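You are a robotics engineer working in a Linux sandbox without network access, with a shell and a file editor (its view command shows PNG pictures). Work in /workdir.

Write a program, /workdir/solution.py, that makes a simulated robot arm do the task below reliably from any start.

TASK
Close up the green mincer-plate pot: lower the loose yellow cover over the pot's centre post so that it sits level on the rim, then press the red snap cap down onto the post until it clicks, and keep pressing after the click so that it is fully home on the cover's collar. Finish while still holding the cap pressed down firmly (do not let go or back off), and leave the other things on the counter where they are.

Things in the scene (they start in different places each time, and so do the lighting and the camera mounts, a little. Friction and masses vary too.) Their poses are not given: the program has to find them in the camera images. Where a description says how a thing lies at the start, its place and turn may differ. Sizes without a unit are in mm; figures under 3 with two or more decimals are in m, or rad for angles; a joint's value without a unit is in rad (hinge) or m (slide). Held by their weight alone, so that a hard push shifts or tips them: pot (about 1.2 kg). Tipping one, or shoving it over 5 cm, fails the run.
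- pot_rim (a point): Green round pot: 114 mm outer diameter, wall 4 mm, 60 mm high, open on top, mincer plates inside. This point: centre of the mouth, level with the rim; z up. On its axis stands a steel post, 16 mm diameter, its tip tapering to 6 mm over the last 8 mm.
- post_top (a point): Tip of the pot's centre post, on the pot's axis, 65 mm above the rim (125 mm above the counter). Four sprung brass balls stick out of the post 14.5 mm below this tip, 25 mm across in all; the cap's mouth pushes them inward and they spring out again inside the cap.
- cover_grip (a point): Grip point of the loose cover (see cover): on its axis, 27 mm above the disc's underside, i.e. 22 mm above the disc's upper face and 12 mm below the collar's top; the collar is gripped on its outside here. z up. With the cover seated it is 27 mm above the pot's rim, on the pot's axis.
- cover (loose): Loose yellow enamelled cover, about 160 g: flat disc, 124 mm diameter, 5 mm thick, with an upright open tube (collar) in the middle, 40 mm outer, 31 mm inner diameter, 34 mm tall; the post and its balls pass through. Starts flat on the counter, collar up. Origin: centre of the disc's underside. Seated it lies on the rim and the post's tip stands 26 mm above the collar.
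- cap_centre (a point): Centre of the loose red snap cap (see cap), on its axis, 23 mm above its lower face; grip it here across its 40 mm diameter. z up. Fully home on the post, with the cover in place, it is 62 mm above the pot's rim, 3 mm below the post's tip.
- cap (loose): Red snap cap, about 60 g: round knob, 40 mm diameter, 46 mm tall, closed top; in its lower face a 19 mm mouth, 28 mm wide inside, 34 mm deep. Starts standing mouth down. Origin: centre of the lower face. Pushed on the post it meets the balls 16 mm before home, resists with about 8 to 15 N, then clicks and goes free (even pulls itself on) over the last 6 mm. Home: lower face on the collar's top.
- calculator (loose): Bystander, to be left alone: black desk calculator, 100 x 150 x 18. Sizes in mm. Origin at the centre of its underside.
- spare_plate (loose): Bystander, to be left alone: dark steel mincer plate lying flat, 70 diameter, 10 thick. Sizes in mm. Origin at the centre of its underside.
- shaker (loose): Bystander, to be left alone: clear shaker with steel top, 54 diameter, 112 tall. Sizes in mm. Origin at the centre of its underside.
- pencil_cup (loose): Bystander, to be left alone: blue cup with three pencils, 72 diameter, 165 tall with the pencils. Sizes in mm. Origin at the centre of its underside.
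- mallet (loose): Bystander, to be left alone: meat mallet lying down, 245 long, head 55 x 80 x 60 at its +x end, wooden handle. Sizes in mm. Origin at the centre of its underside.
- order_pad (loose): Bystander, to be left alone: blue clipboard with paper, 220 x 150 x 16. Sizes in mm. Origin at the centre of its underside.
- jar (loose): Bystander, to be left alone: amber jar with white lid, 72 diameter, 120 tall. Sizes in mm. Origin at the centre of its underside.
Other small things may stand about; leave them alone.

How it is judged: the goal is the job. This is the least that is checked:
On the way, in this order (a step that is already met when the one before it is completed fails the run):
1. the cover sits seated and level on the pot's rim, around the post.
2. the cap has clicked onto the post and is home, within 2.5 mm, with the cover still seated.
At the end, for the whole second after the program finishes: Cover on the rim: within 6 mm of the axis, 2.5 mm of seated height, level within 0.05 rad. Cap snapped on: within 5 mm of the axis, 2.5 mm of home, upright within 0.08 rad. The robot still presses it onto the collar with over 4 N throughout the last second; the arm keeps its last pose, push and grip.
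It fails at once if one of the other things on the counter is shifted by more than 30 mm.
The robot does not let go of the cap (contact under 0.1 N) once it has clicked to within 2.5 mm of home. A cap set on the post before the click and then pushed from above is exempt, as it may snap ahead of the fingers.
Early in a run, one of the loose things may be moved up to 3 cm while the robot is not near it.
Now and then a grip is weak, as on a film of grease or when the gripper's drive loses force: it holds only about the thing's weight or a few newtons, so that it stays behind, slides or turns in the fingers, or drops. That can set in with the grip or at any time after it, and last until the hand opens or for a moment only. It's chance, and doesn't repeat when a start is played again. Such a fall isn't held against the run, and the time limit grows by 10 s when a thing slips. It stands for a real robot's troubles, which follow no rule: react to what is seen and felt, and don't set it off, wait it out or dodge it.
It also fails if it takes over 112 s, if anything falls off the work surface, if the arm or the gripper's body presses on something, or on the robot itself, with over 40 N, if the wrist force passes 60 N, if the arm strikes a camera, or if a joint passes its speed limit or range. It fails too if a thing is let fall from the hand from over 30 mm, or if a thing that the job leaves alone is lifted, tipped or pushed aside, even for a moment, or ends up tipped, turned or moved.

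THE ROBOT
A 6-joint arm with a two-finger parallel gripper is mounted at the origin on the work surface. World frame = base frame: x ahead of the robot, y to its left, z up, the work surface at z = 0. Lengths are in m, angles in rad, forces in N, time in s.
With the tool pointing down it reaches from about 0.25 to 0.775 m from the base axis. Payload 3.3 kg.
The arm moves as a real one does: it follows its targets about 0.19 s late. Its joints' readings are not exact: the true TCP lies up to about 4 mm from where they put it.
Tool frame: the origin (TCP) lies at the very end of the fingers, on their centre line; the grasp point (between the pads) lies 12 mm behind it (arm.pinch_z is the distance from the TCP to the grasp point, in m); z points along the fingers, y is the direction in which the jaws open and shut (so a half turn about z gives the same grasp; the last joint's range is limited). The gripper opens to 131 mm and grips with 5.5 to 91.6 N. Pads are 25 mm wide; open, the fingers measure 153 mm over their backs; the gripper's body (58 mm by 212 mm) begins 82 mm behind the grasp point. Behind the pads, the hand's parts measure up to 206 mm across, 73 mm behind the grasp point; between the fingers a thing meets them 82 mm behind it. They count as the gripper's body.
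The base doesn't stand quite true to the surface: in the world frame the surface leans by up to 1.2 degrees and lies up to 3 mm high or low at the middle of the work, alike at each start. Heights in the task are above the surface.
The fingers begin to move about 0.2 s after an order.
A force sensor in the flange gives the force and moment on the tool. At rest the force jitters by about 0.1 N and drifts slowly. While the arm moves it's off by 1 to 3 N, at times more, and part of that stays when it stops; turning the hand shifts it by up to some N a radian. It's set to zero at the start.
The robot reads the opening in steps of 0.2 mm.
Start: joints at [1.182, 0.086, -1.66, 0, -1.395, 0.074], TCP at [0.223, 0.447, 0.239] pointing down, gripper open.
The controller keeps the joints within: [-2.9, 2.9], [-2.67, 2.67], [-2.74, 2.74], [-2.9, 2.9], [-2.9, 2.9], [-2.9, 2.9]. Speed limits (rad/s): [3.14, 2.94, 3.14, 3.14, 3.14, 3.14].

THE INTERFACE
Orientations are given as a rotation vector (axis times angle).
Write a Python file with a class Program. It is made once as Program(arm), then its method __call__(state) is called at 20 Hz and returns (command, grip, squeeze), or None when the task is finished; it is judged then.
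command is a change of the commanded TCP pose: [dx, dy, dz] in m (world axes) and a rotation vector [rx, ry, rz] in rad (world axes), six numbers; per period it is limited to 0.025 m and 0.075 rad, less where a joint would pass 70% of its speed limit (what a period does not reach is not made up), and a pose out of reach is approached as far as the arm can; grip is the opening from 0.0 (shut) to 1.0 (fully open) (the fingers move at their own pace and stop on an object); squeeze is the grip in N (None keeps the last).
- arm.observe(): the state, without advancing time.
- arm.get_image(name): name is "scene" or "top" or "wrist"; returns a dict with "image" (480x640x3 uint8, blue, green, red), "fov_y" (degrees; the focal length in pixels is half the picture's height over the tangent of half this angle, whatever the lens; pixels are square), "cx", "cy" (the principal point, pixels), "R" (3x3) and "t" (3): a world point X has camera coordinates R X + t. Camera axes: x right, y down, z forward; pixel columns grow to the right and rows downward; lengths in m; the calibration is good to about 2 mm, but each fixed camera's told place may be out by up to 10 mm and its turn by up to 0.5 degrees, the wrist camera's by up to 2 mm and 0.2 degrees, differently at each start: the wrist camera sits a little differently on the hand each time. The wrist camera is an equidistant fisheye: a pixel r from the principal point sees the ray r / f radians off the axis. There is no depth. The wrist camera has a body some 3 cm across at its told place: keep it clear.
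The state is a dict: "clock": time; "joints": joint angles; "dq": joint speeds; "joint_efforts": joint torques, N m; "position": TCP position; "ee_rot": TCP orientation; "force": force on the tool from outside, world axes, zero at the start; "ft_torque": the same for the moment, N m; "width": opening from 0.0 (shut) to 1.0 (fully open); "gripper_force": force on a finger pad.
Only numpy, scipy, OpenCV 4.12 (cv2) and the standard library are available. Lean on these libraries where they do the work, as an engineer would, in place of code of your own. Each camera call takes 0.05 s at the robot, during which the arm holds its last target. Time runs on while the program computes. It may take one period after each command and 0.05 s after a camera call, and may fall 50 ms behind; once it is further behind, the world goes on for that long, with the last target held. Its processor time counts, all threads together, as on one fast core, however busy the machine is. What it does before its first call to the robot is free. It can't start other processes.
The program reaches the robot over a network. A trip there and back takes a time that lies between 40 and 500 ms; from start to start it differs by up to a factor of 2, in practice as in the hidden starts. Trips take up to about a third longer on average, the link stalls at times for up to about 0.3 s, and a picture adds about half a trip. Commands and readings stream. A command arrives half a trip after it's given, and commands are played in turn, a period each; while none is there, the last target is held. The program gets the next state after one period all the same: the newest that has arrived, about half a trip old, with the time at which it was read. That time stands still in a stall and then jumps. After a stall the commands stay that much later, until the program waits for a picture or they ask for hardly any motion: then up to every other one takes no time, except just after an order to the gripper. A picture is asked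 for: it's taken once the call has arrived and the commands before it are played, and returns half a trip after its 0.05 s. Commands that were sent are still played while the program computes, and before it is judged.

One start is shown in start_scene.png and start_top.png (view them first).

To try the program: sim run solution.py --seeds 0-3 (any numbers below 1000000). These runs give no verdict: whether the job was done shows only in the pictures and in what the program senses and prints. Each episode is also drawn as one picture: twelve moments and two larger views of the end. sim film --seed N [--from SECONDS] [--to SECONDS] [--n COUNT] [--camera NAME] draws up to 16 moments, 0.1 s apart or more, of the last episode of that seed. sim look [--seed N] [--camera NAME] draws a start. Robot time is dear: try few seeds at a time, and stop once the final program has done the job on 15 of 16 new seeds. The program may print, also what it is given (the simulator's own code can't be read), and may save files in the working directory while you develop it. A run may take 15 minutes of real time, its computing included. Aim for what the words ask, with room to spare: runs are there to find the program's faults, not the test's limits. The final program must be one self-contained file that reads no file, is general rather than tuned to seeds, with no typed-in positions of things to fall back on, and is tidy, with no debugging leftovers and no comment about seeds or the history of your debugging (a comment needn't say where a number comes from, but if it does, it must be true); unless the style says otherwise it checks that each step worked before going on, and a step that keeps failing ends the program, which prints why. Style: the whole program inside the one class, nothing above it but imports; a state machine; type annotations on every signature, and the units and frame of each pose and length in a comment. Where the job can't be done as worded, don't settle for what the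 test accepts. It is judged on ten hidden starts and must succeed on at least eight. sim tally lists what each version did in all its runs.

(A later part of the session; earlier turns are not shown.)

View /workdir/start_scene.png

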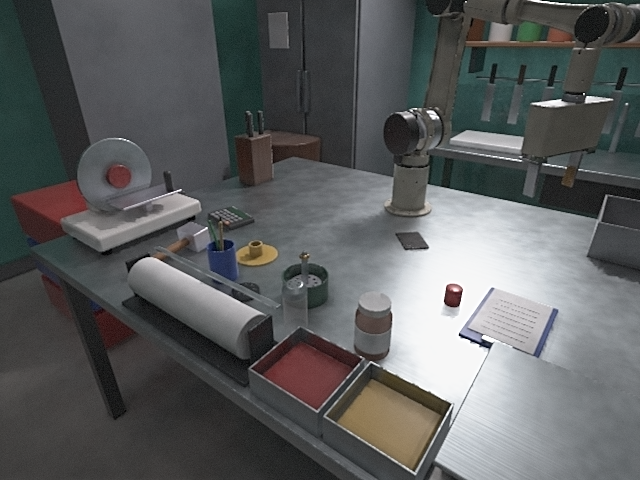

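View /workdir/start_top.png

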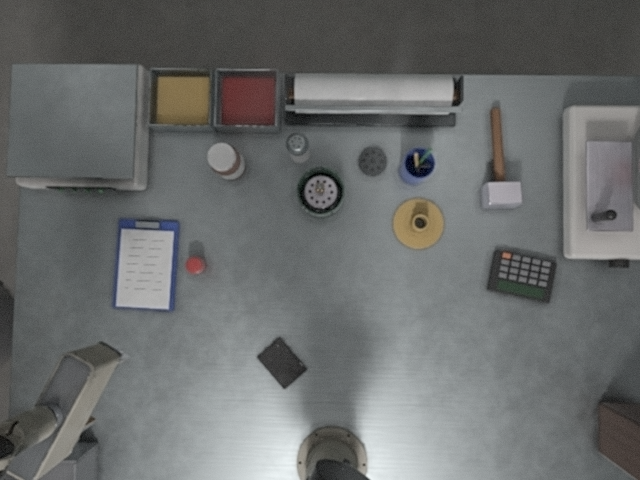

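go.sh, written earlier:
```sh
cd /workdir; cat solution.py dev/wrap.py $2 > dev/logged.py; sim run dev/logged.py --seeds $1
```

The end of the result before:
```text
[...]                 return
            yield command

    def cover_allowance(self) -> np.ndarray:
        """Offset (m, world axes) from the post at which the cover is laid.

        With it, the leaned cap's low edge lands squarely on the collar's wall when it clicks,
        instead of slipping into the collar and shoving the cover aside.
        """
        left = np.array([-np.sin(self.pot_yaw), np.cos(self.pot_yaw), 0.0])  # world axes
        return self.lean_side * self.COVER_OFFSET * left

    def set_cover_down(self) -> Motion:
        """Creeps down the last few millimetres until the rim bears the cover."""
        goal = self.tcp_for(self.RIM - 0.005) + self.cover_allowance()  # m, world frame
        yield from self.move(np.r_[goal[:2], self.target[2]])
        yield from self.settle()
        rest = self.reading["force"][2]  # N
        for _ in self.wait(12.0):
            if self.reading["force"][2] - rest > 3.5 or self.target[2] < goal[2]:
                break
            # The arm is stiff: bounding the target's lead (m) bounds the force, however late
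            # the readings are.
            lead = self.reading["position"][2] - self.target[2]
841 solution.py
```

```bash
cd /workdir && sed -n 1,440p solution.py
```

```bash
cd /workdir && sed -n 440,850p solution.py; cat dev/go.sh dev/wrap.py
```

```text
from collections import Counter
from collections.abc import Generator, Sequence
from typing import Any, NamedTuple

import cv2
import numpy as np
from scipy.ndimage import gaussian_filter1d
from scipy.optimize import least_squares
from scipy.spatial.transform import Rotation, Slerp


class Program:
    """Seats the cover on the pot, then presses the snap cap home and keeps pressing.

    A state machine: each state_* method yields one command per period and returns the name of
    the next state. Lengths are in m, angles in rad, forces in N and times in s. A thing's
    "place" is the centre of its underside in the world frame.
    """

    class Failed(Exception):
        """The job cannot go on; the message says why."""

    class Shape(NamedTuple):
        """An upright round thing (m, from its place)."""

        radius: float
        height: float
        ring_radius: float  # the circle that shows best from above
        ring_height: float

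    class Stance(NamedTuple):
        """How the hand stands over a thing."""

        yaw: float  # rad, heading of tool x about world z
        pitch: float  # rad, lean about the jaws' axis
        height: float  # m, TCP above the thing's place

    View = dict[str, Any]
    Motion = Generator[np.ndarray, None, None]
    Check = Generator[np.ndarray, None, bool]
    State = Generator[np.ndarray, None, str]

    SHAPES = {
        "cover": Shape(0.062, 0.039, 0.0618, 0.005),
        "pot": Shape(0.057, 0.060, 0.057, 0.060),
        "cap": Shape(0.020, 0.046, 0.0197, 0.043),
        "cup": Shape(0.038, 0.165, 0.035, 0.095),
        "shaker": Shape(0.027, 0.112, 0.020, 0.105),
        "jar": Shape(0.036, 0.120, 0.034, 0.120),
    }
    # Weights of blue, green and red that make each part stand out from the counter.
    TINT = {"cover": (-1.0, 0.5, 0.5), "pot": (-0.2, 1.0, -0.8), "cap": (0.3, -1.3, 1.0)}
    GRIP_HEIGHTS = {"cover": (0.013, 0.022), "cap": (0.018, 0.028)}  # m, TCP above the place
    SQUEEZE = {"cover": 20.0, "cap": 70.0}  # N
    # Boxes around fingers, carriages, body and camera (m, tool frame): half size in x and y,
    # and how far behind the TCP each begins.
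    HAND = np.array([[0.015, 0.047, 0.0], [0.029, 0.075, 0.084],
                     [0.029, 0.106, 0.093], [0.085, 0.030, 0.165]])
    RIM = 0.060  # m above the pot's place
    COLLAR_TOP = 0.099  # m above the pot's place, cover seated
    POST_TIP = 0.125  # m above the pot's place
    STROKE = 0.131  # m between the pads, fully open
    OPEN = 0.060  # m between the pads, to pass over collar or cap
    SHUT = 0.030  # m between the pads; jaws that lose their part still pass around the post
    TRAVEL_Z = 0.215  # m, world z of the TCP at which a carried part clears everything
    CAMERA_AHEAD = 0.069  # m, wrist camera from the TCP along tool x
    BODY_SLOPE = -0.49  # tool x over z of the wrist camera's ray that grazes the gripper's body
    ON_BALLS = 0.017  # m short of home: the cap resting on the balls
    BINDS = 0.0147  # m short of home: the cap under BIND_FORCE
    BIND_FORCE = 16.0  # N; a cap that bears this on the balls has to be rocked over them
    ROCK_FORCE = 46.0  # N, the most that is asked for while rocking
    HOLD_FORCE = 20.0  # N, onto the collar at the end
    LEAN = 0.25  # rad about tool x; more takes less force, but wedges the cover aside
    MOST_LEAN = 0.37  # rad, for a cap that will not click otherwise
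    SWEEP = 0.5  # rad, how far that lean swings about world z
    COVER_OFFSET = 0.0015  # m from the post, away from that lean
    PERIOD = 0.05  # s
    TRIES = 4
    UP = np.array([0.0, 0.0, 1.0])  # world frame

    def __init__(self, arm: Any) -> None:
        self.arm = arm
        self.reading = arm.observe()
        self.stale = False  # the link has stalled, and the reading is the previous one again
        self.snap_felt = False  # the cap has pulled itself on, and must not be let go
        self.rest = np.zeros(3)  # force reading with the cap unloaded (N, world axes)
        self.target = np.array(self.reading["position"])  # commanded TCP (m, world frame)
        self.turn = Rotation.from_rotvec(self.reading["ee_rot"])  # commanded, tool to world
        self.parked = (self.target, self.turn)  # start pose, clear of the top camera's view
        self.opening = self.OPEN  # m
        self.squeeze = self.SQUEEZE["cover"]  # N
        self.places: dict[str, np.ndarray] = {}  # m, world frame
        self.part = "cover"  # the part being fitted
        self.stance = self.Stance(0.0, 0.0, 0.0)  # the grasp on that part
        self.held = np.zeros(3)  # its place in the hand (m, tool frame)
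        self.jaw_centre = 0.0  # where the wrist camera sees the jaws' middle (m, tool y)
        self.pot_yaw = 0.0  # rad, heading of tool x for measuring the post and fitting the cap
        self.lean_side = 1  # sign of the lean while rocking
        self.setbacks: Counter[tuple[str, str]] = Counter()
        self.machine = self.run()

    def __call__(self, state: dict[str, Any]) -> tuple[np.ndarray, float, float] | None:
        self.stale = state["clock"] == self.reading["clock"]
        self.reading = state
        command = next(self.machine, None)  # shift (m) and rotation vector (rad), world axes
        if command is None:
            return None
        self.target = self.target + command[:3]
        self.turn = Rotation.from_rotvec(command[3:]) * self.turn
        return command, self.opening / self.STROKE, self.squeeze

    def run(self) -> Motion:
        """Steps through the states until the job is done or has failed."""
        name = "survey"
        try:
            while name != "done":
                name = yield from getattr(self, f"state_{name}")()
            print("Done: the cover is seated and the cap is held pressed home.")
        except self.Failed as reason:
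            print(f"Stopped in {name}: {reason}.")

    def setback(self, problem: str, next_state: str) -> str:
        """Counts a failed check and gives the state that deals with it, or ends the job."""
        self.setbacks[self.part, problem] += 1
        if self.setbacks[self.part, problem] >= self.TRIES:
            raise self.Failed(f"the {self.part} {problem}, {self.TRIES} times")
        print(f"{self.reading['clock']:.1f} s: the {self.part} {problem}.")
        return next_state

    # ------------------------------------------------------------------ states

    def state_survey(self) -> State:
        """Finds the parts and the tall bystanders roughly, with the top camera."""
        self.places = self.survey()
        missing = [name for name in self.TINT if name not in self.places]
        if missing:
            yield from self.wait(0.5)
            return self.setback(f"cannot be fitted: no {' or '.join(missing)} seen", "survey")
        self.pot_yaw = np.arctan2(self.places["pot"][1], self.places["pot"][0])
        return "approach"

    def state_approach(self) -> State:
        """Measures the part with the wrist camera and brings the open hand over it."""
        part = self.part
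        yaw = self.choose_stance(part, self.GRIP_HEIGHTS[part]).yaw
        yield from self.rise()
        yield from self.move(self.viewpoint(part, yaw, 0.05), self.hand_turn(yaw))
        view = yield from self.look()
        rough = self.spot(view, part, self.places[part], (0.07, 0.07))  # m, world frame
        place = None if rough is None else self.fit(view, part, rough)  # m, world frame
        if place is None:
            return self.setback("was not found standing under the hand", "recover")
        self.places[part] = place
        self.refresh_neighbours(view)
        self.stance = self.choose_stance(part, self.GRIP_HEIGHTS[part])
        turn = self.hand_turn(self.stance.yaw, self.stance.pitch)
        yield from self.move(place + 0.19 * self.UP, turn)
        yield from self.move(place + 0.065 * self.UP)
        view = yield from self.look()
        near = self.fit(view, part, place)  # m, world frame
        if near is None or np.linalg.norm((near - place)[:2]) > 0.007:
            return self.setback("is no longer where it was seen", "approach")
        # The close view gives the better line of sight, the one from above the better height.
        sight = near + self.SHAPES[part].ring_height * self.UP - view["eye"]  # m, world axes
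        self.places[part] = near + (place[2] - near[2]) * sight / sight[2]
        return "pick"

    def state_pick(self) -> State:
        """Grips the part, lifts it a little and checks that it came along."""
        if (yield from self.grasp(self.places[self.part])):
            yield from self.move(self.target + 0.018 * self.UP)
            slide = self.track_held((yield from self.look()))  # m
            if slide < 0.003 and self.gripping():
                return f"carry_{self.part}"
        return self.setback("was not gripped securely", "put_back")

    def state_carry_cover(self) -> State:
        """Measures the pot past the cover's edge, then holds the cover over the post."""
        pitch = self.stance.pitch
        yaw = self.choose_stance("pot", [self.RIM + self.stance.height], [pitch]).yaw
        if not (yield from self.carry(self.viewpoint("pot", yaw, 0.125),
                                      self.hand_turn(yaw, pitch))):
            return self.setback("dropped on the way", "recover")
        while True:
            view = yield from self.look()
            rough = self.spot(view, "pot", self.places["pot"], (0.06, 0.06))  # m, world frame
            pot = None if rough is None else self.fit(view, "pot", rough)  # m, world frame
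            if not self.holding():
                return self.setback("dropped on the way", "recover")
            if pot is not None:
                break
            self.setback("waits for a clear view of the pot", "carry_cover")
        post = self.spot_post(view, pot)  # m, world x and y; it leans with the counter
        if post is not None and np.linalg.norm(post - pot[:2]) < 0.003:
            pot[:2] = post
        self.places["pot"] = pot
        self.lean_side = self.choose_lean_side()
        if self.track_held(view) > 0.02:
            return self.setback("shifted in the fingers", "put_back")
        above = self.tcp_for(self.POST_TIP + 0.025)  # m, world frame
        if not (yield from self.carry(np.r_[above[:2], self.TRAVEL_Z], self.turn)):
            return self.setback("dropped on the way", "check_cover")
        yield from self.move(above)
        return "seat_cover"

    def state_seat_cover(self) -> State:
        """Lowers the cover around the post until the rim bears it."""
        view = yield from self.look()
        if not self.holding():
            return self.setback("dropped over the pot", "check_cover")
        if self.track_held(view) > 0.02:
            return self.setback("shifted in the fingers", "put_back")
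        yield from self.move(self.tcp_for(self.POST_TIP + 0.004))
        yield from self.lower_to(self.RIM + 0.005)
        yield from self.set_cover_down()
        return "check_cover"

    def state_check_cover(self) -> State:
        """Looks straight down the post: the cover must lie on the rim, centred on it."""
        yield from self.release()
        if not self.measure_post((yield from self.look_down_post())):
            return self.setback("is not seated on the rim", "recover")
        error = self.places["cover"] - self.places["pot"] - self.cover_allowance()  # m, world axes
        if np.linalg.norm(error[:2]) > 0.0025:
            return self.setback("lies off centre", "centre_cover")
        self.part = "cap"
        return "approach"

    def state_centre_cover(self) -> State:
        """Grips the cover where it lies on the rim and moves it onto the pot's axis."""
        self.stance = self.Stance(self.pot_yaw, 0.0, self.GRIP_HEIGHTS["cover"][0])
        yield from self.move(np.r_[self.places["cover"][:2], self.target[2]])
        if (yield from self.grasp(self.places["cover"])):
            yield from self.move(self.target + 0.005 * self.UP)
            yield from self.set_cover_down()
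        return "check_cover"

    def state_carry_cap(self) -> State:
        """Takes the cap to the post, checks how it sits in the fingers and starts it on."""
        above = self.places["pot"] + (self.POST_TIP + 0.046) * self.UP  # TCP (m, world frame)
        if (yield from self.carry(np.r_[above[:2], self.TRAVEL_Z],
                                  self.hand_turn(self.pot_yaw, self.stance.pitch))):
            yield from self.while_held(self.move(above))
        view = yield from self.look()
        if not self.holding():
            return self.setback("dropped on the way", "regrip_cap")
        if self.track_held(view) > 0.025:
            return self.setback("shifted in the fingers", "put_back")
        yield from self.move(self.target, self.hand_turn(self.pot_yaw, self.stance.pitch))
        yield from self.while_held(self.lower_to(self.POST_TIP))
        return "press_cap"

    def state_press_cap(self) -> State:
        """Pushes the cap straight down until it is past the balls or binds on them."""
        yield from self.settle()
        self.rest = self.reading["force"]
        for _ in self.wait(12.0):
            on_balls = self.short_of_home() < self.ON_BALLS or self.load()[2] > 5.0
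            deep_enough = self.held[2] < max(self.GRIP_HEIGHTS["cap"]) + 0.003
            if not self.holding() or on_balls and not (self.gripping() and deep_enough):
                return self.setback("is held too poorly to be pressed", "regrip_cap")
            if self.short_of_home() < 0.008:
                return "hold_cap"
            if self.load()[2] > self.BIND_FORCE:
                if self.short_of_home() < 0.023:
                    return "rock_cap"
                break
            yield self.push(30.0, 0.004, self.turn)
        return self.setback("did not meet the balls where expected", "regrip_cap")

    def state_rock_cap(self) -> State:
        """Leans, swings and twists the cap under a growing load until it clicks.

        Pushed straight, the balls can resist with nearly all that the wrist may bear. Leaning
        takes the mouth over them one after another, and the twist keeps it from sticking.
        """
        click = self.short_of_home() - self.BINDS + 0.0088  # m short of home, once it has jumped
        for time in np.arange(0.0, 26.0, self.PERIOD):  # s
            if self.short_of_home() < click or not self.gripping():
                break
            lean = np.interp(time, [0.0, 1.3, 14.0, 22.0],
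                             [0.0, self.LEAN, self.LEAN, self.MOST_LEAN])  # rad
            turn = self.rocked_turn(self.lean_side * lean, self.SWEEP * np.sin(1.2 * time),
                                    0.18 * np.sin(6.0 * time))
            yield self.push(min(self.ROCK_FORCE, 20.0 + 3.0 * time), 0.003, turn)
        return "hold_cap"

    def state_hold_cap(self) -> State:
        """Stands the cap upright, follows it down, presses it on the collar and checks it."""
        lean = self.turn * self.hand_turn(0.0, self.stance.pitch).inv()
        upright = self.hand_turn(lean.as_euler("xyz")[2], self.stance.pitch)
        for turn in Slerp([0, 1], Rotation.concatenate([self.turn, upright]))(self.ease(1.5)):
            # The snap pulls hard enough to lift the pot, so the hand has to follow at once.
            self.snap_felt |= bool(self.load()[2] < -6.0)
            ahead = self.target[2] - self.tcp_for(self.COLLAR_TOP)[2]  # m
            yield self.push(self.HOLD_FORCE, 0.01 if ahead > 0.0 else 0.001, turn, gain=0.0003)
        firm = self.gripping() and (yield from self.press_firmly())
        pitch = self.stance.pitch  # rad
        seen = self.holding() and np.isfinite(self.track_held(self.picture("wrist")))
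        if not (self.snap_felt or seen and self.short_of_home() < 0.007):
            return self.setback("has not clicked home", "regrip_cap")
        if self.stance.pitch != pitch:
            return self.setback("has turned in the fingers", "hold_cap")
        if not firm or self.load()[2] < 0.6 * self.HOLD_FORCE:
            self.squeeze = 90.0
            return self.setback("is home but not pressed firmly", "hold_cap")
        return "done"

    def state_regrip_cap(self) -> State:
        """Leaves the unclicked cap on the balls and grips it afresh, standing it upright."""
        if self.holding():
            yield from self.rise(self.reading["position"][2] + 0.001)
            yield from self.settle()
        yield from self.release()
        view = yield from self.look_down_post()
        cover = self.fit(view, "cover", self.places["cover"])  # m, world frame
        if cover is not None:  # the pot may have been dragged a little, with the cover on it
            self.places["pot"] = self.places["pot"] + cover - self.places["cover"]
            self.places["cover"] = cover
        cap = self.places["pot"] + (self.COLLAR_TOP + self.ON_BALLS) * self.UP  # m, world frame
        lean = self.cap_lean(view, cap)  # m, world x and y
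        if lean is None:
            return self.setback("is not on the post", "recover")
        yaw = self.pot_yaw
        if np.linalg.norm(lean) > 0.003:  # jaws that shut along the lean stand the cap up
            yaw += (np.arctan2(lean[1], lean[0]) - yaw) % np.pi - np.pi / 2
            self.opening = 0.11
        self.stance = self.Stance(yaw, 0.0, self.GRIP_HEIGHTS["cap"][0])
        yield from self.move(np.r_[cap[:2], self.target[2]], self.hand_turn(yaw))
        if not (yield from self.grasp(cap)):
            return self.setback("was missed on the post", "regrip_cap")
        yield from self.move(self.target + 0.003 * self.UP, self.hand_turn(self.pot_yaw))
        return "press_cap"

    def state_put_back(self) -> State:
        """Sets a badly held part down where it came from, to grip it afresh."""
        if self.holding():
            place = self.places[self.part]  # m, world frame
            if np.linalg.norm(self.target[:2] - place[:2]) > 0.02:
                turn = self.hand_turn(self.stance.yaw, self.stance.pitch)
                if not (yield from self.carry(np.r_[place[:2], self.TRAVEL_Z], turn)):
                    return self.setback("dropped on the way", "recover")
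                yield from self.move(place + self.SHAPES[self.part].height * self.UP)
            self.squeeze = 7.0  # a part that hangs low slides back instead of being rammed
            yield from self.wait(0.3)
            yield from self.while_held(self.move(place + self.stance.height * self.UP, speed=0.02))
            yield from self.settle()
        yield from self.release()
        return "approach"

    def state_recover(self) -> State:
        """Clears the top camera's view and finds a lost part again."""
        yield from self.release()
        yield from self.rise()
        yield from self.move(*self.parked, speed=0.35)
        found = self.survey()
        if self.part not in found:
            return self.setback("is nowhere to be seen", "recover")
        self.places[self.part] = found[self.part]
        return "approach"

    # ---------------------------------------------------------------- handling

    def holding(self) -> bool:
        """Whether the jaws are ordered shut and something keeps them apart."""
        gap = self.reading["width"] * self.STROKE  # m
        return self.opening == self.SHUT and gap > self.SHUT + 0.005

    def gripping(self) -> bool:
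        """Whether the jaws hold something with about the force that was ordered."""
        return self.holding() and self.reading["gripper_force"] > 0.5 * self.squeeze

    def grasp(self, place: np.ndarray) -> Check:
        """Goes down and shuts the jaws on the part at place (m, world frame), if it is there."""
        pinch = np.array([0.0, self.jaw_centre, -self.arm.pinch_z])  # m, tool frame
        self.held = pinch - self.turn.inv().apply((self.stance.height + self.arm.pinch_z) * self.UP)
        yield from self.move(place - self.turn.apply(self.held), speed=0.12)
        yield from self.settle()
        self.opening, self.squeeze = self.SHUT, self.SQUEEZE[self.part]
        yield from self.wait(0.8)
        for command in self.wait(1.0):
            if self.gripping():
                return True
            yield command
        return False

    def release(self) -> Motion:
        """Opens the jaws and waits until they are clear."""
        self.opening = self.OPEN
        for command in self.wait(2.0):
            if self.reading["width"] * self.STROKE > self.OPEN - 0.005:
                return
            yield command

    def carry(self, goal: np.ndarray, turn: Rotation) -> Check:
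        """Takes the part to a TCP goal (m, world frame) at travel height; stops if it drops."""
        return ((yield from self.while_held(self.rise()))
                and (yield from self.while_held(self.move(goal, turn))))

    def while_held(self, motion: Motion) -> Check:
        """Plays a motion for as long as the part is in the hand; tells whether it stayed."""
        for command in motion:
            if not self.holding():
                return False
            yield command
        return True

    def tcp_for(self, height: float) -> np.ndarray:
        """TCP (m, world frame) that puts the held part at a height (m) over the pot's place."""
        return self.places["pot"] + height * self.UP - self.turn.apply(self.held)

    def lower_to(self, height: float) -> Motion:
        """Lowers the held part to a height (m) over the pot's place, unless something stops it."""
        rest = self.reading["force"][2]  # N
        for command in self.move(self.tcp_for(height), speed=0.045):
            if self.reading["force"][2] - rest > 8.0:
                return
            yield command

    def cover_allowance(self) -> np.ndarray:
        """Offset (m, world axes) from the post at which the cover is laid.

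        With it, the leaned cap's low edge lands squarely on the collar's wall when it clicks,
        instead of slipping into the collar and shoving the cover aside.
        """
        left = np.array([-np.sin(self.pot_yaw), np.cos(self.pot_yaw), 0.0])  # world axes
        return self.lean_side * self.COVER_OFFSET * left

    def set_cover_down(self) -> Motion:
        """Creeps down the last few millimetres until the rim bears the cover."""
        goal = self.tcp_for(self.RIM - 0.005) + self.cover_allowance()  # m, world frame
        yield from self.move(np.r_[goal[:2], self.target[2]])
        yield from self.settle()
        rest = self.reading["force"][2]  # N
        for _ in self.wait(12.0):
            if self.reading["force"][2] - rest > 3.5 or self.target[2] < goal[2]:
                break
            # The arm is stiff: bounding the target's lead (m) bounds the force, however late
            # the readings are.
            lead = self.reading["position"][2] - self.target[2]
```

```text
            lead = self.reading["position"][2] - self.target[2]
            yield np.r_[-np.clip(0.0018 - lead, 0.0, 0.0002) * self.UP, np.zeros(3)]
        yield np.r_[0.001 * self.UP, np.zeros(3)]

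    def load(self) -> np.ndarray:
        """Force on the cap since pressing began (N, world axes)."""
        return self.reading["force"] - self.rest

    def short_of_home(self) -> float:
        """Height (m) of the held cap's lower face above the collar."""
        below = Rotation.from_rotvec(self.reading["ee_rot"]).apply(self.held * [1, 0, 1])  # m
        return (self.reading["position"] + below - self.places["pot"])[2] - self.COLLAR_TOP

    def push(self, wanted: float, speed: float, turn: Rotation,
             gain: float = 0.00015) -> np.ndarray:
        """One command that seeks a load (N), gives way sideways and turns about the cap's mouth.

        It sinks at no more than speed (m/s), by gain (m/s per N), and not on a stale reading.
        """
        load = self.load()
        sink = np.clip(gain * (wanted - load[2]), -0.004, speed)  # m/s
        give = 0.00008 * (load[:2] - np.clip(load[:2], -3.0, 3.0))  # m/s, world axes
        mouth = self.held * [1, 0, 1]  # m, tool frame
        shift = self.turn.apply(mouth) - turn.apply(mouth)  # m, world axes
        if not self.stale:
            shift += np.r_[give, -sink] * self.PERIOD
        return np.r_[shift, (turn * self.turn.inv()).as_rotvec()]

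    def press_firmly(self) -> Check:
        """Builds up the holding force; tells whether it stays, rather than the fingers sliding."""
        floor = min(self.short_of_home(), 0.0) - 0.005  # m short of home
        firm_for = 0.0  # s
        for _ in self.wait(8.0):
            near = abs(self.load()[2] - self.HOLD_FORCE) < 5.0
            firm_for = firm_for + self.PERIOD if near else 0.0
            if firm_for > 0.5:
                return True
            if self.short_of_home() < floor:
                return False
            yield self.push(self.HOLD_FORCE, 0.003, self.turn)
        return self.load()[2] > self.HOLD_FORCE

    # ------------------------------------------------------------------ motion

    def wait(self, seconds: float) -> Motion:
        """Holds the target."""
        for _ in range(round(seconds / self.PERIOD)):
            yield np.zeros(6)

    def move(self, goal: np.ndarray, turn: Rotation | None = None, speed: float = 0.3) -> Motion:
        """Eases the TCP straight to goal (m, world frame), at no more than speed (m/s)."""
        start, flip = self.target, self.hand_turn(0.0)  # m, world frame
        # Blending yaw itself never takes the short way round through the last joint's limit.
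        first, last = ((each * flip).as_euler("xyz")
                       for each in (self.turn, self.turn if turn is None else turn))  # rad
        distance, angle = np.linalg.norm(goal - start), np.linalg.norm(last - first)  # m, rad
        seconds = max(np.pi / 2 * distance / speed, 1.3 * angle, 2.2 * np.sqrt(distance))
        for share in self.ease(seconds):
            step = Rotation.from_euler("xyz", first + share * (last - first)) * flip
            yield np.r_[start + share * (goal - start) - self.target,
                        (step * self.turn.inv()).as_rotvec()]

    def ease(self, seconds: float) -> np.ndarray:
        """Shares of a motion, one per period, that rise smoothly to 1."""
        return (1 - np.cos(np.linspace(0, np.pi, int(seconds / self.PERIOD) + 2)[1:])) / 2

    def rise(self, height: float = TRAVEL_Z) -> Motion:
        """Moves the TCP straight up to a height (m, world z), unless it is higher already."""
        yield from self.move(np.r_[self.target[:2], max(height, self.target[2])])

    def settle(self) -> Motion:
        """Waits until the arm has caught up with its target."""
        yield from self.wait(0.35)
        for command in self.wait(2.0):
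            lag = np.linalg.norm(self.reading["position"] - self.target)  # m
            if lag < 0.001 and np.abs(self.reading["dq"]).max() < 0.006:
                return
            yield command
        # What the controller left out of the commands is not made up: go on from the reading.
        self.target = np.array(self.reading["position"])
        self.turn = Rotation.from_rotvec(self.reading["ee_rot"])

    @staticmethod
    def hand_turn(yaw: float, pitch: float = 0.0) -> Rotation:
        """Tool-to-world rotation of a downward hand (rad, as in Stance)."""
        return Rotation.from_euler("xyz", [np.pi, pitch, yaw])

    def rocked_turn(self, lean: float, swing: float, twist: float) -> Rotation:
        """Tool-to-world rotation for a cap leaned, swung about world z and twisted (rad)."""
        return (Rotation.from_euler("zxz", [twist, lean, self.pot_yaw + swing])
                * self.hand_turn(0.0, self.stance.pitch))

    def viewpoint(self, name: str, yaw: float, back: float, z: float = TRAVEL_Z) -> np.ndarray:
        """TCP (m, world frame) drawn back from a thing by back (m) against the heading yaw."""
        return np.r_[self.places[name][:2] - back * np.array([np.cos(yaw), np.sin(yaw)]), z]

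    def choose_stance(self, name: str, heights: Sequence[float],
                      pitches: Sequence[float] = (0.0, -0.12, 0.12)) -> Stance:
        """The plainest stance over a thing that keeps the hand clear of its neighbours."""
        place = self.places[name]  # m, world frame
        bearing = np.arctan2(place[1], place[0])  # rad
        points = self.obstacles(name)

        def merit(stance: Program.Stance) -> float:
            gap = self.clearance(points, place + stance.height * self.UP,
                                 self.hand_turn(stance.yaw, stance.pitch))  # m
            return (min(gap, 0.02) + 0.1 * min(gap, 0.05) - 0.001 * abs(stance.yaw - bearing)
                    - 0.04 * abs(stance.pitch) - 0.4 * stance.height)

        return max((self.Stance(bearing + swing, pitch, height)
                    for swing in np.linspace(-1.5, 1.5, 31)
                    for pitch in pitches for height in heights), key=merit)

    def choose_lean_side(self) -> int:
        """The sign of the lean that keeps the rocking hand farthest from the bystanders."""
        points = self.obstacles("pot")  # m, world frame
        tcp = self.places["pot"] + self.POST_TIP * self.UP  # m, world frame

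        def gap(side: int) -> float:
            turns = (self.rocked_turn(side * self.MOST_LEAN, swing, 0.0)
                     for swing in np.linspace(-self.SWEEP, self.SWEEP, 5))
            return min(self.clearance(points, tcp, turn) for turn in turns)

        return max((1, -1), key=gap)

    def obstacles(self, name: str) -> np.ndarray:
        """Points (m, world frame) on all known things but the named one and the current part."""
        rings = [self.circle(place + z * self.UP, self.SHAPES[other].radius, 20)
                 for other, place in self.places.items() if other not in (name, self.part)
                 for z in np.linspace(0.0, self.SHAPES[other].height, 5)[1:]]
        if name != "pot":
            rings.append(self.circle(self.places["pot"] + self.POST_TIP * self.UP, 0.012, 8))
        return np.vstack(rings)

    def clearance(self, points: np.ndarray, tcp: np.ndarray, turn: Rotation) -> float:
        """Signed gap (m) from the hand at tcp to points (both m, world frame)."""
        local = turn.inv().apply(points - tcp)  # m, tool frame
        excess = np.c_[np.abs(local[:, :2]), local[:, 2]][:, None] - self.HAND * [1, 1, -1]
        outside = np.linalg.norm(np.maximum(excess, 0.0), axis=2)
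        return float((outside + np.minimum(excess.max(axis=2), 0.0)).min())

    # ------------------------------------------------------------------ vision

    def picture(self, camera: str) -> View:
        """A picture with its camera model and the arm's reading."""
        view = dict(self.arm.get_image(camera))
        view["image"] = view["image"].astype(np.float32)
        view["focal"] = len(view["image"]) / 2 / np.tan(np.radians(view["fov_y"]) / 2)  # pixels
        view["centre"] = np.array([view["cx"], view["cy"]])  # pixels
        view["eye"] = -view["R"].T @ view["t"]  # m, world frame
        view["fisheye"] = camera == "wrist"
        view["reading"] = self.reading = self.arm.observe()
        return view

    def look(self) -> Generator[np.ndarray, None, View]:
        """A wrist picture, once the arm is still."""
        yield from self.settle()
        return self.picture("wrist")

    def look_down_post(self) -> Generator[np.ndarray, None, View]:
        """A wrist picture from straight above the post."""
        height = self.places["pot"][2] + self.POST_TIP + 0.06  # m, world z
        yield from self.rise(height)
        yield from self.move(self.viewpoint("pot", self.pot_yaw, self.CAMERA_AHEAD, height),
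                             self.hand_turn(self.pot_yaw))
        return (yield from self.look())

    def measure_post(self, view: View) -> bool:
        """Updates the places of cover and pot; tells whether the cover lies around the post."""
        seat = self.places["pot"] + self.RIM * self.UP  # m, world frame
        cover = self.fit(view, "cover", seat)  # m, world frame
        if cover is None or abs(cover[2] - seat[2]) > 0.004:
            return False
        post = self.spot_post(view, cover - self.RIM * self.UP)  # m, world x and y
        if post is None:
            return False
        self.places.update(cover=cover, pot=np.r_[post, cover[2] - self.RIM])
        return True

    def cap_lean(self, view: View, place: np.ndarray) -> np.ndarray | None:
        """Offset (m, world x and y) of the cap's middle from above place (m, world frame)."""
        middle = place + self.SHAPES["cap"].height / 2 * self.UP  # m, world frame
        grid, image = self.rectify(view, middle, np.full(2, 0.055), 0.001)
        red = image @ self.TINT["cap"] > 25
        if red.sum() < 700:
            return None
        offset = (grid[red].mean(axis=0) - middle)[:2]  # m
        return offset if np.linalg.norm(offset) < 0.025 else None

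    def survey(self) -> dict[str, np.ndarray]:
        """Places (m, world frame) of the things that the top camera sees within reach."""
        view = self.picture("top")
        found: dict[str, np.ndarray] = {}
        for name in self.SHAPES:
            place = self.spot(view, name, np.array([0.5, 0.0, 0.0]), (0.32, 0.56), found)
            if place is not None:
                found[name] = place
        return found

    def refresh_neighbours(self, view: View) -> None:
        """Corrects the places of the tall bystanders near the part from a wrist picture."""
        for name in ("cup", "jar", "shaker"):
            old = self.places.get(name)  # m, world frame
            if old is not None and np.linalg.norm(old - self.places[self.part]) < 0.19:
                others = {key: place for key, place in self.places.items() if key != name}
                around = np.r_[old[:2], self.places[self.part][2]]  # m, world frame
                new = self.spot(view, name, around, (0.05, 0.05), others)  # m, world frame
                self.places[name] = around if new is None else new

    def track_held(self, view: View) -> float:
        """Measures the part in the hand; returns how far it has moved (m), infinite if unseen."""
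        held = self.track_cover(view) if self.part == "cover" else self.track_cap(view)
        if held is None:
            return np.inf
        before, self.held, self.jaw_centre = self.held, held, held[1]  # m, tool frame
        return float(np.linalg.norm((held - before)[[0, 2]]))

    def track_cover(self, view: View) -> np.ndarray | None:
        """The held cover's place (m, tool frame)."""
        tcp = view["reading"]["position"]  # m, world frame
        place = self.fit(view, "cover", tcp + self.turn.apply(self.held))  # m, world frame
        return None if place is None else self.turn.inv().apply(place - tcp)

    def track_cap(self, view: View) -> np.ndarray | None:
        """The held cap's place (m, tool frame); a turn in the fingers goes into the stance.

        The top's ring gives where the cap is, and the near edge of its lower face how it leans.
        """
        shape, reading = self.SHAPES["cap"], view["reading"]
        to_world = Rotation.from_rotvec(reading["ee_rot"]).as_matrix()
        eye = (view["eye"] - reading["position"]) @ to_world  # m, tool frame
        tint = np.log(view["image"] + 10) @ np.float32(self.TINT["cap"])
        tint = cv2.GaussianBlur(tint, (0, 0), 0.7)

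        def contrast(centres: np.ndarray, arc: np.ndarray) -> np.ndarray:
            """Mean fall of the tint across arcs (rad) around centres (m, tool frame)."""
            outward = self.hand_turn(0.0, self.stance.pitch).inv().apply(
                np.c_[np.cos(arc), np.sin(arc), np.zeros_like(arc)])
            inner, outer = (centres[:, None] + (shape.radius + step) * outward
                            for step in (-0.0007, 0.0007))  # m, tool frame
            inside, outside = (
                cv2.remap(tint, self.project(view, reading["position"] + points @ to_world.T),
                          None, cv2.INTER_LINEAR) for points in (inner, outer))
            shown = (outer - eye)[..., 0] > self.BODY_SLOPE * (outer - eye)[..., 2]
            return ((inside - outside) * shown).mean(axis=1)

        x, z = np.mgrid[-0.012:0.012:0.0004, -0.056:0.002:0.001].reshape(2, -1)  # m, tool frame
        tops = np.c_[x, np.full_like(x, self.jaw_centre), z]  # m, tool frame
        moved = np.abs(tops - self.held - self.cap_axis() * shape.ring_height)  # m, tool axes
        # The ring's size tells its distance only roughly, so the smaller movement is preferred.
        scores = (contrast(tops, np.linspace(-np.pi, np.pi, 32, endpoint=False))
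                  * np.exp(-moved @ [50.0, 0.0, 12.0]))
        if scores.max() < 0.05:
            return None
        top = tops[scores.argmax()]  # m, tool frame
        pitches = np.arange(-0.18, 0.4, 0.01)  # rad; below these the top hides the lower edge
        down = np.c_[np.sin(pitches), np.zeros_like(pitches), np.cos(pitches)]  # tool axes
        scores = contrast(top + shape.ring_height * down, np.linspace(-0.6, 0.8, 15))
        if scores.max() > 0.05 and abs(pitches[scores.argmax()] - self.stance.pitch) > 0.045:
            self.stance = self.stance._replace(pitch=pitches[scores.argmax()])
        return top - self.cap_axis() * shape.ring_height

    def cap_axis(self) -> np.ndarray:
        """The held cap's upward axis (unit vector, tool frame)."""
        return self.hand_turn(0.0, self.stance.pitch).inv().apply(self.UP)

    def spot(self, view: View, name: str, around: np.ndarray, reach: tuple[float, float],
             taken: dict[str, np.ndarray] | None = None) -> np.ndarray | None:
        """A thing's rough place (m, world frame), by its colour and the size of its ring.

        It is sought within reach (m, world x and y) of around, away from the taken places.
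        """
        shape, cell = self.SHAPES[name], 0.002  # m per cell
        grid, image = self.rectify(view, around + shape.ring_height * self.UP,
                                   np.add(reach, shape.radius), cell)
        blue, green, red = cv2.split(cv2.blur(image, (int(1.3 * shape.ring_radius / cell),) * 2))
        allowed = {
            "cover": (green - blue > 12) & (red - blue > 20),
            "pot": np.abs(red - blue) < 15,
            "cap": (red - green > 25) & (red - green > 2 * (green - blue)),
            "cup": blue - red > 0.12 * blue,
            "jar": (green > 105) & (np.abs(red - blue) < 25),
            "shaker": np.abs(red - blue) < 20,
        }[name] & (np.abs(grid - around)[..., :2] <= reach).all(axis=2)
        for other, place in (taken or {}).items():
            apart = np.hypot(grid[..., 0] - place[0], grid[..., 1] - place[1])  # m
            allowed &= apart > self.SHAPES[other].radius + 0.01
        _, best, _, (column, row) = cv2.minMaxLoc(
            self.ring_score(image, shape.ring_radius / cell) * allowed)
        return np.r_[grid[row, column, :2], around[2]] if best > 0.45 else None

    def spot_post(self, view: View, pot: np.ndarray) -> np.ndarray | None:
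        """The post (m, world x and y) near a pot's place (m, world frame).

        It shows as a grey disc, with four brass balls around it at an unknown turn.
        """
        radius, cell = 0.0078, 0.0004  # m, m per cell
        shoulder = pot + (self.POST_TIP - 0.009) * self.UP  # m, world frame
        grid, image = self.rectify(view, shoulder, np.full(2, 0.022), cell)
        brass = np.clip(np.log((image[..., 2] + 20) / (image[..., 0] + 20)), 0.0, 0.4)
        x, y = np.meshgrid(*2 * [np.arange(-31, 32) * cell])  # m from the post's axis
        off_axis = np.hypot(x, y)  # m
        disc = off_axis < radius - cell
        contrasts = []
        for turn in np.linspace(0, np.pi / 2, 9, endpoint=False):  # rad
            angle = (np.arctan2(y, x) - turn) % (np.pi / 2) - np.pi / 4  # rad from a ball
            balls = (np.abs(off_axis * np.exp(1j * angle) - 0.007) < 0.005) & (off_axis > 0.0085)
            contrasts.append(cv2.filter2D(brass, -1, balls / balls.sum() - disc / disc.sum()))
        score = np.max(contrasts, axis=0) * np.maximum(self.ring_score(image, radius / cell), 0)
        near = np.linalg.norm(grid - shoulder, axis=2) < 0.009
        _, best, _, (column, row) = cv2.minMaxLoc(score * near)
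        return grid[row, column, :2] if best > 0.02 else None

    def fit(self, view: View, name: str, place: np.ndarray) -> np.ndarray | None:
        """Refines a place (m, world frame) until the part's ring fits its edges."""
        shape = self.SHAPES[name]

        def miss(shift: np.ndarray, centre: np.ndarray, rays: np.ndarray) -> np.ndarray:
            centre = centre + shift  # m, world frame
            hits = view["eye"] + (centre[2] - view["eye"][2]) * rays / rays[:, 2:]  # m, world frame
            return np.linalg.norm(hits - centre, axis=1) - shape.ring_radius

        for reach in (12, 7, 4):  # pixels
            centre = place + shape.ring_height * self.UP  # m, world frame
            rays = self.edge_rays(view, name, centre, reach)
            if len(rays) < 30:
                return None
            result = least_squares(miss, np.zeros(3), args=(centre, rays),
                                   loss="cauchy", f_scale=0.0005, x_scale=0.001)
            place = place + result.x
        return place if np.mean(np.abs(result.fun) < 0.0008) > 0.65 else None

    def edge_rays(self, view: View, name: str, centre: np.ndarray, reach: int) -> np.ndarray:
        """Rays (world axes) to where the part's tint ends, within reach (pixels) of its ring."""
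        points = self.project(view, self.circle(centre, self.SHAPES[name].ring_radius, 120))
        outward = points - self.project(view, centre)
        outward /= np.linalg.norm(outward, axis=1, keepdims=True)
        steps = np.arange(-reach, reach + 0.1, 0.25, dtype=np.float32)
        lines = points[:, None] + steps[:, None] * outward[:, None]
        tint = cv2.remap(view["image"], lines, None, cv2.INTER_LINEAR,
                         borderMode=cv2.BORDER_REPLICATE) @ self.TINT[name]
        fall = -4 * gaussian_filter1d(tint, 3, axis=1, order=1, mode="nearest")  # per pixel
        rays = self.rays(view, lines[np.arange(len(lines)), fall.argmax(axis=1)])
        hidden = self.behind_hand(view, rays) | self.behind_hand(view, self.rays(view, points))
        return rays[(fall.max(axis=1) > 1.5) & ~hidden]

    def behind_hand(self, view: View, rays: np.ndarray) -> np.ndarray:
        """Which of the wrist camera's rays (world axes) end on a finger or the gripper's body."""
        reading = view["reading"]
        to_tool = Rotation.from_rotvec(reading["ee_rot"]).inv()
        eye = to_tool.apply(view["eye"] - reading["position"])  # m, tool frame
        slopes = to_tool.apply(rays)
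        slopes /= slopes[:, 2:]
        along = np.linspace(-0.094, 0.001, 12)[:, None, None]  # m, tool z over the fingers
        x, y, _ = np.moveaxis(eye + (along - eye[2]) * slopes, 2, 0)  # m, tool frame
        past_pad = np.abs(y) - reading["width"] * self.STROKE / 2  # m
        on_finger = (np.abs(x) < 0.016) & (past_pad > -0.002) & (past_pad < 0.018)
        return on_finger.any(axis=0) | (slopes[:, 0] < self.BODY_SLOPE)

    def rectify(self, view: View, centre: np.ndarray, half_size: np.ndarray,
                cell: float) -> tuple[np.ndarray, np.ndarray]:
        """A level grid of points around centre (m, world frame), and the picture on it."""
        x, y = np.meshgrid(*(np.arange(-half, half, cell) for half in half_size))
        grid = centre + np.dstack([x, y, np.zeros_like(x)])
        return grid, cv2.remap(view["image"], self.project(view, grid), None, cv2.INTER_LINEAR)

    @staticmethod
    def ring_score(image: np.ndarray, radius: float) -> np.ndarray:
        """For each cell, how well the edges around it follow a circle (cells); at most 1."""
        smooth = cv2.GaussianBlur(np.log(image + 20), (0, 0), 0.8)
        gx, gy = cv2.Sobel(smooth, -1, 1, 0) / 8, cv2.Sobel(smooth, -1, 0, 1) / 8
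        energy = (gx * gx + gy * gy).mean(axis=2) + 0.02 ** 2
        size = int(radius + 3)
        y, x = np.mgrid[-size:size + 1, -size:size + 1]
        ring = np.exp(-0.5 * ((np.hypot(x, y) - radius) / 0.8) ** 2)
        # Doubled angles make light-to-dark and dark-to-light edges count alike.
        kernel = ring / ring.sum() * np.exp(2j * np.arctan2(y, x))
        return (cv2.filter2D((gx * gx - gy * gy).mean(axis=2) / energy, -1, kernel.real)
                + cv2.filter2D((2 * gx * gy).mean(axis=2) / energy, -1, kernel.imag))

    @staticmethod
    def project(view: View, points: np.ndarray) -> np.ndarray:
        """Pixels at which points (m, world frame) appear."""
        local = points @ view["R"].T + view["t"]  # m, camera frame
        scale = 1 / local[..., 2:]
        if view["fisheye"]:
            off_axis = np.linalg.norm(local[..., :2], axis=-1, keepdims=True) + 1e-12  # m
            scale = np.arctan2(off_axis, local[..., 2:]) / off_axis
        return (local[..., :2] * scale * view["focal"] + view["centre"]).astype(np.float32)

    @staticmethod
    def rays(view: View, pixels: np.ndarray) -> np.ndarray:
        """Unit rays (world axes) through pixels of a wrist picture."""
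        offset = (pixels - view["centre"]) / view["focal"]  # rad
        angle = np.linalg.norm(offset, axis=1, keepdims=True)
        return np.c_[offset * np.sinc(angle / np.pi), np.cos(angle)] @ view["R"]

    @staticmethod
    def circle(centre: np.ndarray, radius: float, count: int) -> np.ndarray:
        """Points of a level circle (m, world frame)."""
        angle = np.linspace(0, 2 * np.pi, count, endpoint=False)
        return centre + radius * np.c_[np.cos(angle), np.sin(angle), np.zeros(count)]
cd /workdir; cat solution.py dev/wrap.py $2 > dev/logged.py; sim run dev/logged.py --seeds $1


import pickle as _pk, time as _t, os as _os
np.set_printoptions(precision=4, suppress=True, linewidth=200)
_Base = Program
class Program(_Base):
    def __init__(self, arm):
        self._v = []; self._l = []; self._id = _t.time_ns() // 1000 % 10**10; self._n = 0
        print("LOG", self._id)
        super().__init__(arm)
    def picture(self, camera):
        v = super().picture(camera)
        with open(f"data/{self._id}.v", "ab") as f: _pk.dump(dict(v, image=v["image"].astype(np.uint8), part=self.part, places=dict(self.places)), f)
        return v
    def __call__(self, st):
        out = super().__call__(st)
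        with open(f"data/{self._id}.l", "ab") as f: f.write(np.r_[st["clock"], st["position"], self.target, st["force"], st["width"], st["gripper_force"], st["ft_torque"]].tobytes())
        return out
    def fit(self, views, name, place, *a):
        p = super().fit(views, name, place, *a)
        print(f"  {self.reading['clock']:.1f} fit", name, None if p is None else (p*1e3).round(1)) if not a else None
        return p
    def track_held(self, v):
        s = super().track_held(v); print(f"  {self.reading['clock']:.1f} held", (self.held*1e3).round(1), f"slide {s*1e3:.1f} gf {self.reading['gripper_force']:.1f}",
           f"short {(self.reading['position'][2]-self.tcp_for(.099)[2])*1e3:.1f}", self.reading["force"].round(1)); return s
    def spot_post(self, v, c):
        p = super().spot_post(v, c); print("  post-pot, post-cover", None if p is None else (((p-self.places["pot"][:2])*1e3).round(1), ((p-c[:2])*1e3).round(1))); return p
    def choose_stance(self, n, *a):
        s = super().choose_stance(n, *a); print("  stance", n, np.array(s).round(3), f"gap {1e3*self.clearance(self.obstacles(n), self.places[n]+s.height*self.UP, self.hand_turn(s.yaw,s.pitch)):.0f}"); return s
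    def state_rock_cap(self):
        t = self.reading["clock"]; a = self.short_of_home(); r = yield from super().state_rock_cap()
        print(f"  rock at {t:.1f} bind {a*1e3:.1f} took {self.reading['clock']-t:.1f}"); return r
    def run(self):
        yield from super().run()
        F = []
        for c in self.wait(1.5):
            F.append(self.load()[2]); yield c
        v = self.picture("wrist"); c = _Base.fit(self, v, "cover", self.places["cover"]); m = self.reading["position"] + self.turn.apply(self.held)
        print(f"  END force {min(F):.1f}..{max(F):.1f} short {self.short_of_home()*1e3:.1f} dragged", ((m-self.places["pot"])[:2]*1e3).round(1), "cap-cover", None if c is None else (Rotation.from_euler("z",-self.pot_yaw).apply(m-c)*[1e3,1e3*self.lean_side,1e3]).round(1), "before", (Rotation.from_euler("z",-self.pot_yaw).apply(self.places["pot"]-self.places["cover"])*[1e3,1e3*self.lean_side,0]).round(1))
```

```bash
cd /workdir && python3 - <<'E'
s=open('solution.py').read()
def rep(a,b):
    global s
    assert s.count(a)==1,a
    s=s.replace(a,b)
rep('''        while True:
            view = yield from self.look()
            rough = self.spot(view, "pot", self.places["pot"], (0.06, 0.06))  # m, world frame
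            pot = None if rough is None else self.fit(view, "pot", rough)  # m, world frame
            if not self.holding():
                return self.setback("dropped on the way", "recover")
            if pot is not None:
                break
            self.setback("waits for a clear view of the pot", "carry_cover")
''','''        view = yield from self.look()
        if not self.holding():
            return self.setback("dropped on the way", "recover")
        rough = self.spot(view, "pot", self.places["pot"], (0.06, 0.06))  # m, world frame
        pot = None if rough is None else self.fit(view, "pot", rough)  # m, world frame
        if pot is None:
            return self.setback("cannot be fitted: the pot's rim was not found", "carry_cover")
''')
rep("COVER_OFFSET = 0.0015","COVER_OFFSET = 0.0012")
rep("    TRIES = 4\n","    TRIES = 5  # failures of one check that end the job\n")
open('solution.py','w').write(s)
E
cp solution.py dev/final_candidate.py; md5sum solution.py; bash dev/go.sh 100-103 | grep -v -e ' fit ' -e ' held \[' -e stance -e post-pot
```

```text
436aa462a6fd62fd664af10a7b33bede  solution.py
seed 100: ran (66.92 s, 0.38 s of it while the program computed)
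  peaks (forces smoothed over 0.04 s; joint_speed as a share of its limit): {'wrist_N': 46.55, 'joint_speed': 0.43}
  printed:
    LOG 418859442
      rock at 48.4 bind 14.4 took 12.0
    Done: the cover is seated and the cap is held pressed home.
      END force 19.3..19.7 short -0.2 dragged [-2.1  0.9] cap-cover [-2.1  0.8 38.3] before [-0.1 -0.6 -0. ]
seed 101: ran (64.53 s, 0.38 s of it while the program computed)
  peaks (forces smoothed over 0.04 s; joint_speed as a share of its limit): {'wrist_N': 47.22, 'joint_speed': 0.43}
  printed:
    LOG 418914793
      rock at 43.2 bind 15.1 took 12.8
    Done: the cover is seated and the cap is held pressed home.
      END force 17.9..18.3 short -0.5 dragged [-0.1  0.1] cap-cover [-0.6 -0.8 37.4] before [-0.2 -0.9 -0. ]
seed 102: ran (71.05 s, 0.38 s of it while the program computed)
  peaks (forces smoothed over 0.04 s; joint_speed as a share of its limit): {'wrist_N': 48.98, 'joint_speed': 0.43}
  printed:
    LOG 418854985
    35.3 s: the cap was not gripped securely.
      rock at 54.8 bind 13.8 took 10.0
    Done: the cover is seated and the cap is held pressed home.
      END force 17.9..18.3 short 0.3 dragged [-1.8  1.7] cap-cover [-2.7 -1.3 38.6] before [-0.9 -2.4 -0. ]
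seed 103: ran (64.76 s, 0.33 s of it while the program computed)
  peaks (forces smoothed over 0.04 s; joint_speed as a share of its limit): {'wrist_N': 46.02, 'joint_speed': 0.44}
  printed:
    LOG 418862355
      rock at 45.7 bind 14.3 took 12.6
    Done: the cover is seated and the cap is held pressed home.
      END force 18.1..18.5 short -0.4 dragged [-0.3  0. ] cap-cover [-2.2  0.8 37.7] before [ 0.5 -0.2 -0. ]
seed 100 drawn, picture: /workdir/pics/film_47_100.png
seed 101 drawn, picture: /workdir/pics/film_47_101.png
seed 102 drawn, picture: /workdir/pics/film_47_102.png
seed 103 drawn, picture: /workdir/pics/film_47_103.png
4 run
```

View /workdir/pics/film_47_102.png

```bash
cd /workdir && bash dev/go.sh 104-107 | grep -v -e ' fit ' -e ' held \[' -e stance -e post-pot
```

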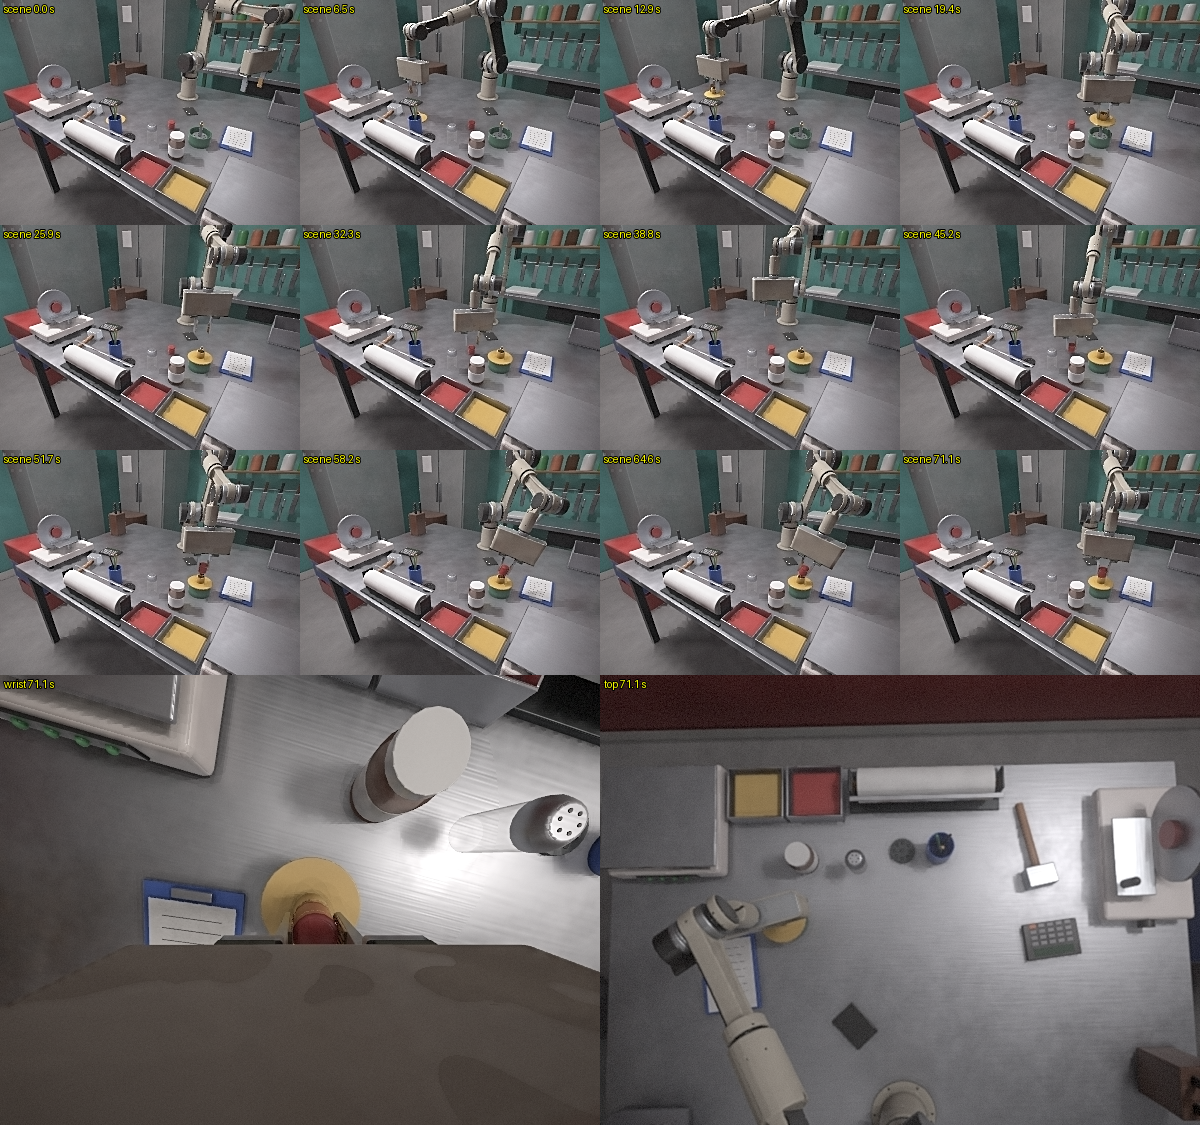

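```text
seed 104: ran (60.27 s, 0.38 s of it while the program computed)
  peaks (forces smoothed over 0.04 s; joint_speed as a share of its limit): {'wrist_N': 48.77, 'joint_speed': 0.43}
  printed:
    LOG 558084607
      rock at 43.9 bind 14.1 took 10.1
    Done: the cover is seated and the cap is held pressed home.
      END force 18.3..18.8 short -0.6 dragged [-1.8  2. ] cap-cover [-3.4 -2.3 37.9] before [-1.  -2.9 -0. ]
seed 105: ran (58.68 s, 0.37 s of it while the program computed)
  peaks (forces smoothed over 0.04 s; joint_speed as a share of its limit): {'wrist_N': 49.27, 'joint_speed': 0.43}
  printed:
    LOG 558006042
      rock at 42.5 bind 17.2 took 10.1
    Done: the cover is seated and the cap is held pressed home.
      END force 19.1..19.5 short 2.7 dragged [-3.3  1.3] cap-cover [ 0.4 -0.  40.6] before [ 1.1 -1.2 -0. ]
seed 106: ran (65.33 s, 0.37 s of it while the program computed)
  peaks (forces smoothed over 0.04 s; joint_speed as a share of its limit): {'wrist_N': 45.92, 'joint_speed': 0.39}
  printed:
    LOG 558095268
      rock at 46.4 bind 14.4 took 12.2
    Done: the cover is seated and the cap is held pressed home.
      END force 20.1..20.5 short -0.2 dragged [-0.7 -0.2] cap-cover [-1.5  0.6 37.4] before [-0.7 -1.3 -0. ]
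seed 107: ran (64.92 s, 0.38 s of it while the program computed)
  peaks (forces smoothed over 0.04 s; joint_speed as a share of its limit): {'wrist_N': 45.17, 'joint_speed': 0.44}
  printed:
    LOG 558023757
      rock at 46.0 bind 13.5 took 11.0
    Done: the cover is seated and the cap is held pressed home.
      END force 19.6..20.1 short -0.2 dragged [-0.9  0.2] cap-cover [-1.1 -0.2 38. ] before [-0.6 -1.3 -0. ]
seed 104 drawn, picture: /workdir/pics/film_51_104.png
seed 105 drawn, picture: /workdir/pics/film_51_105.png
seed 106 drawn, picture: /workdir/pics/film_51_106.png
seed 107 drawn, picture: /workdir/pics/film_51_107.png
4 run
```

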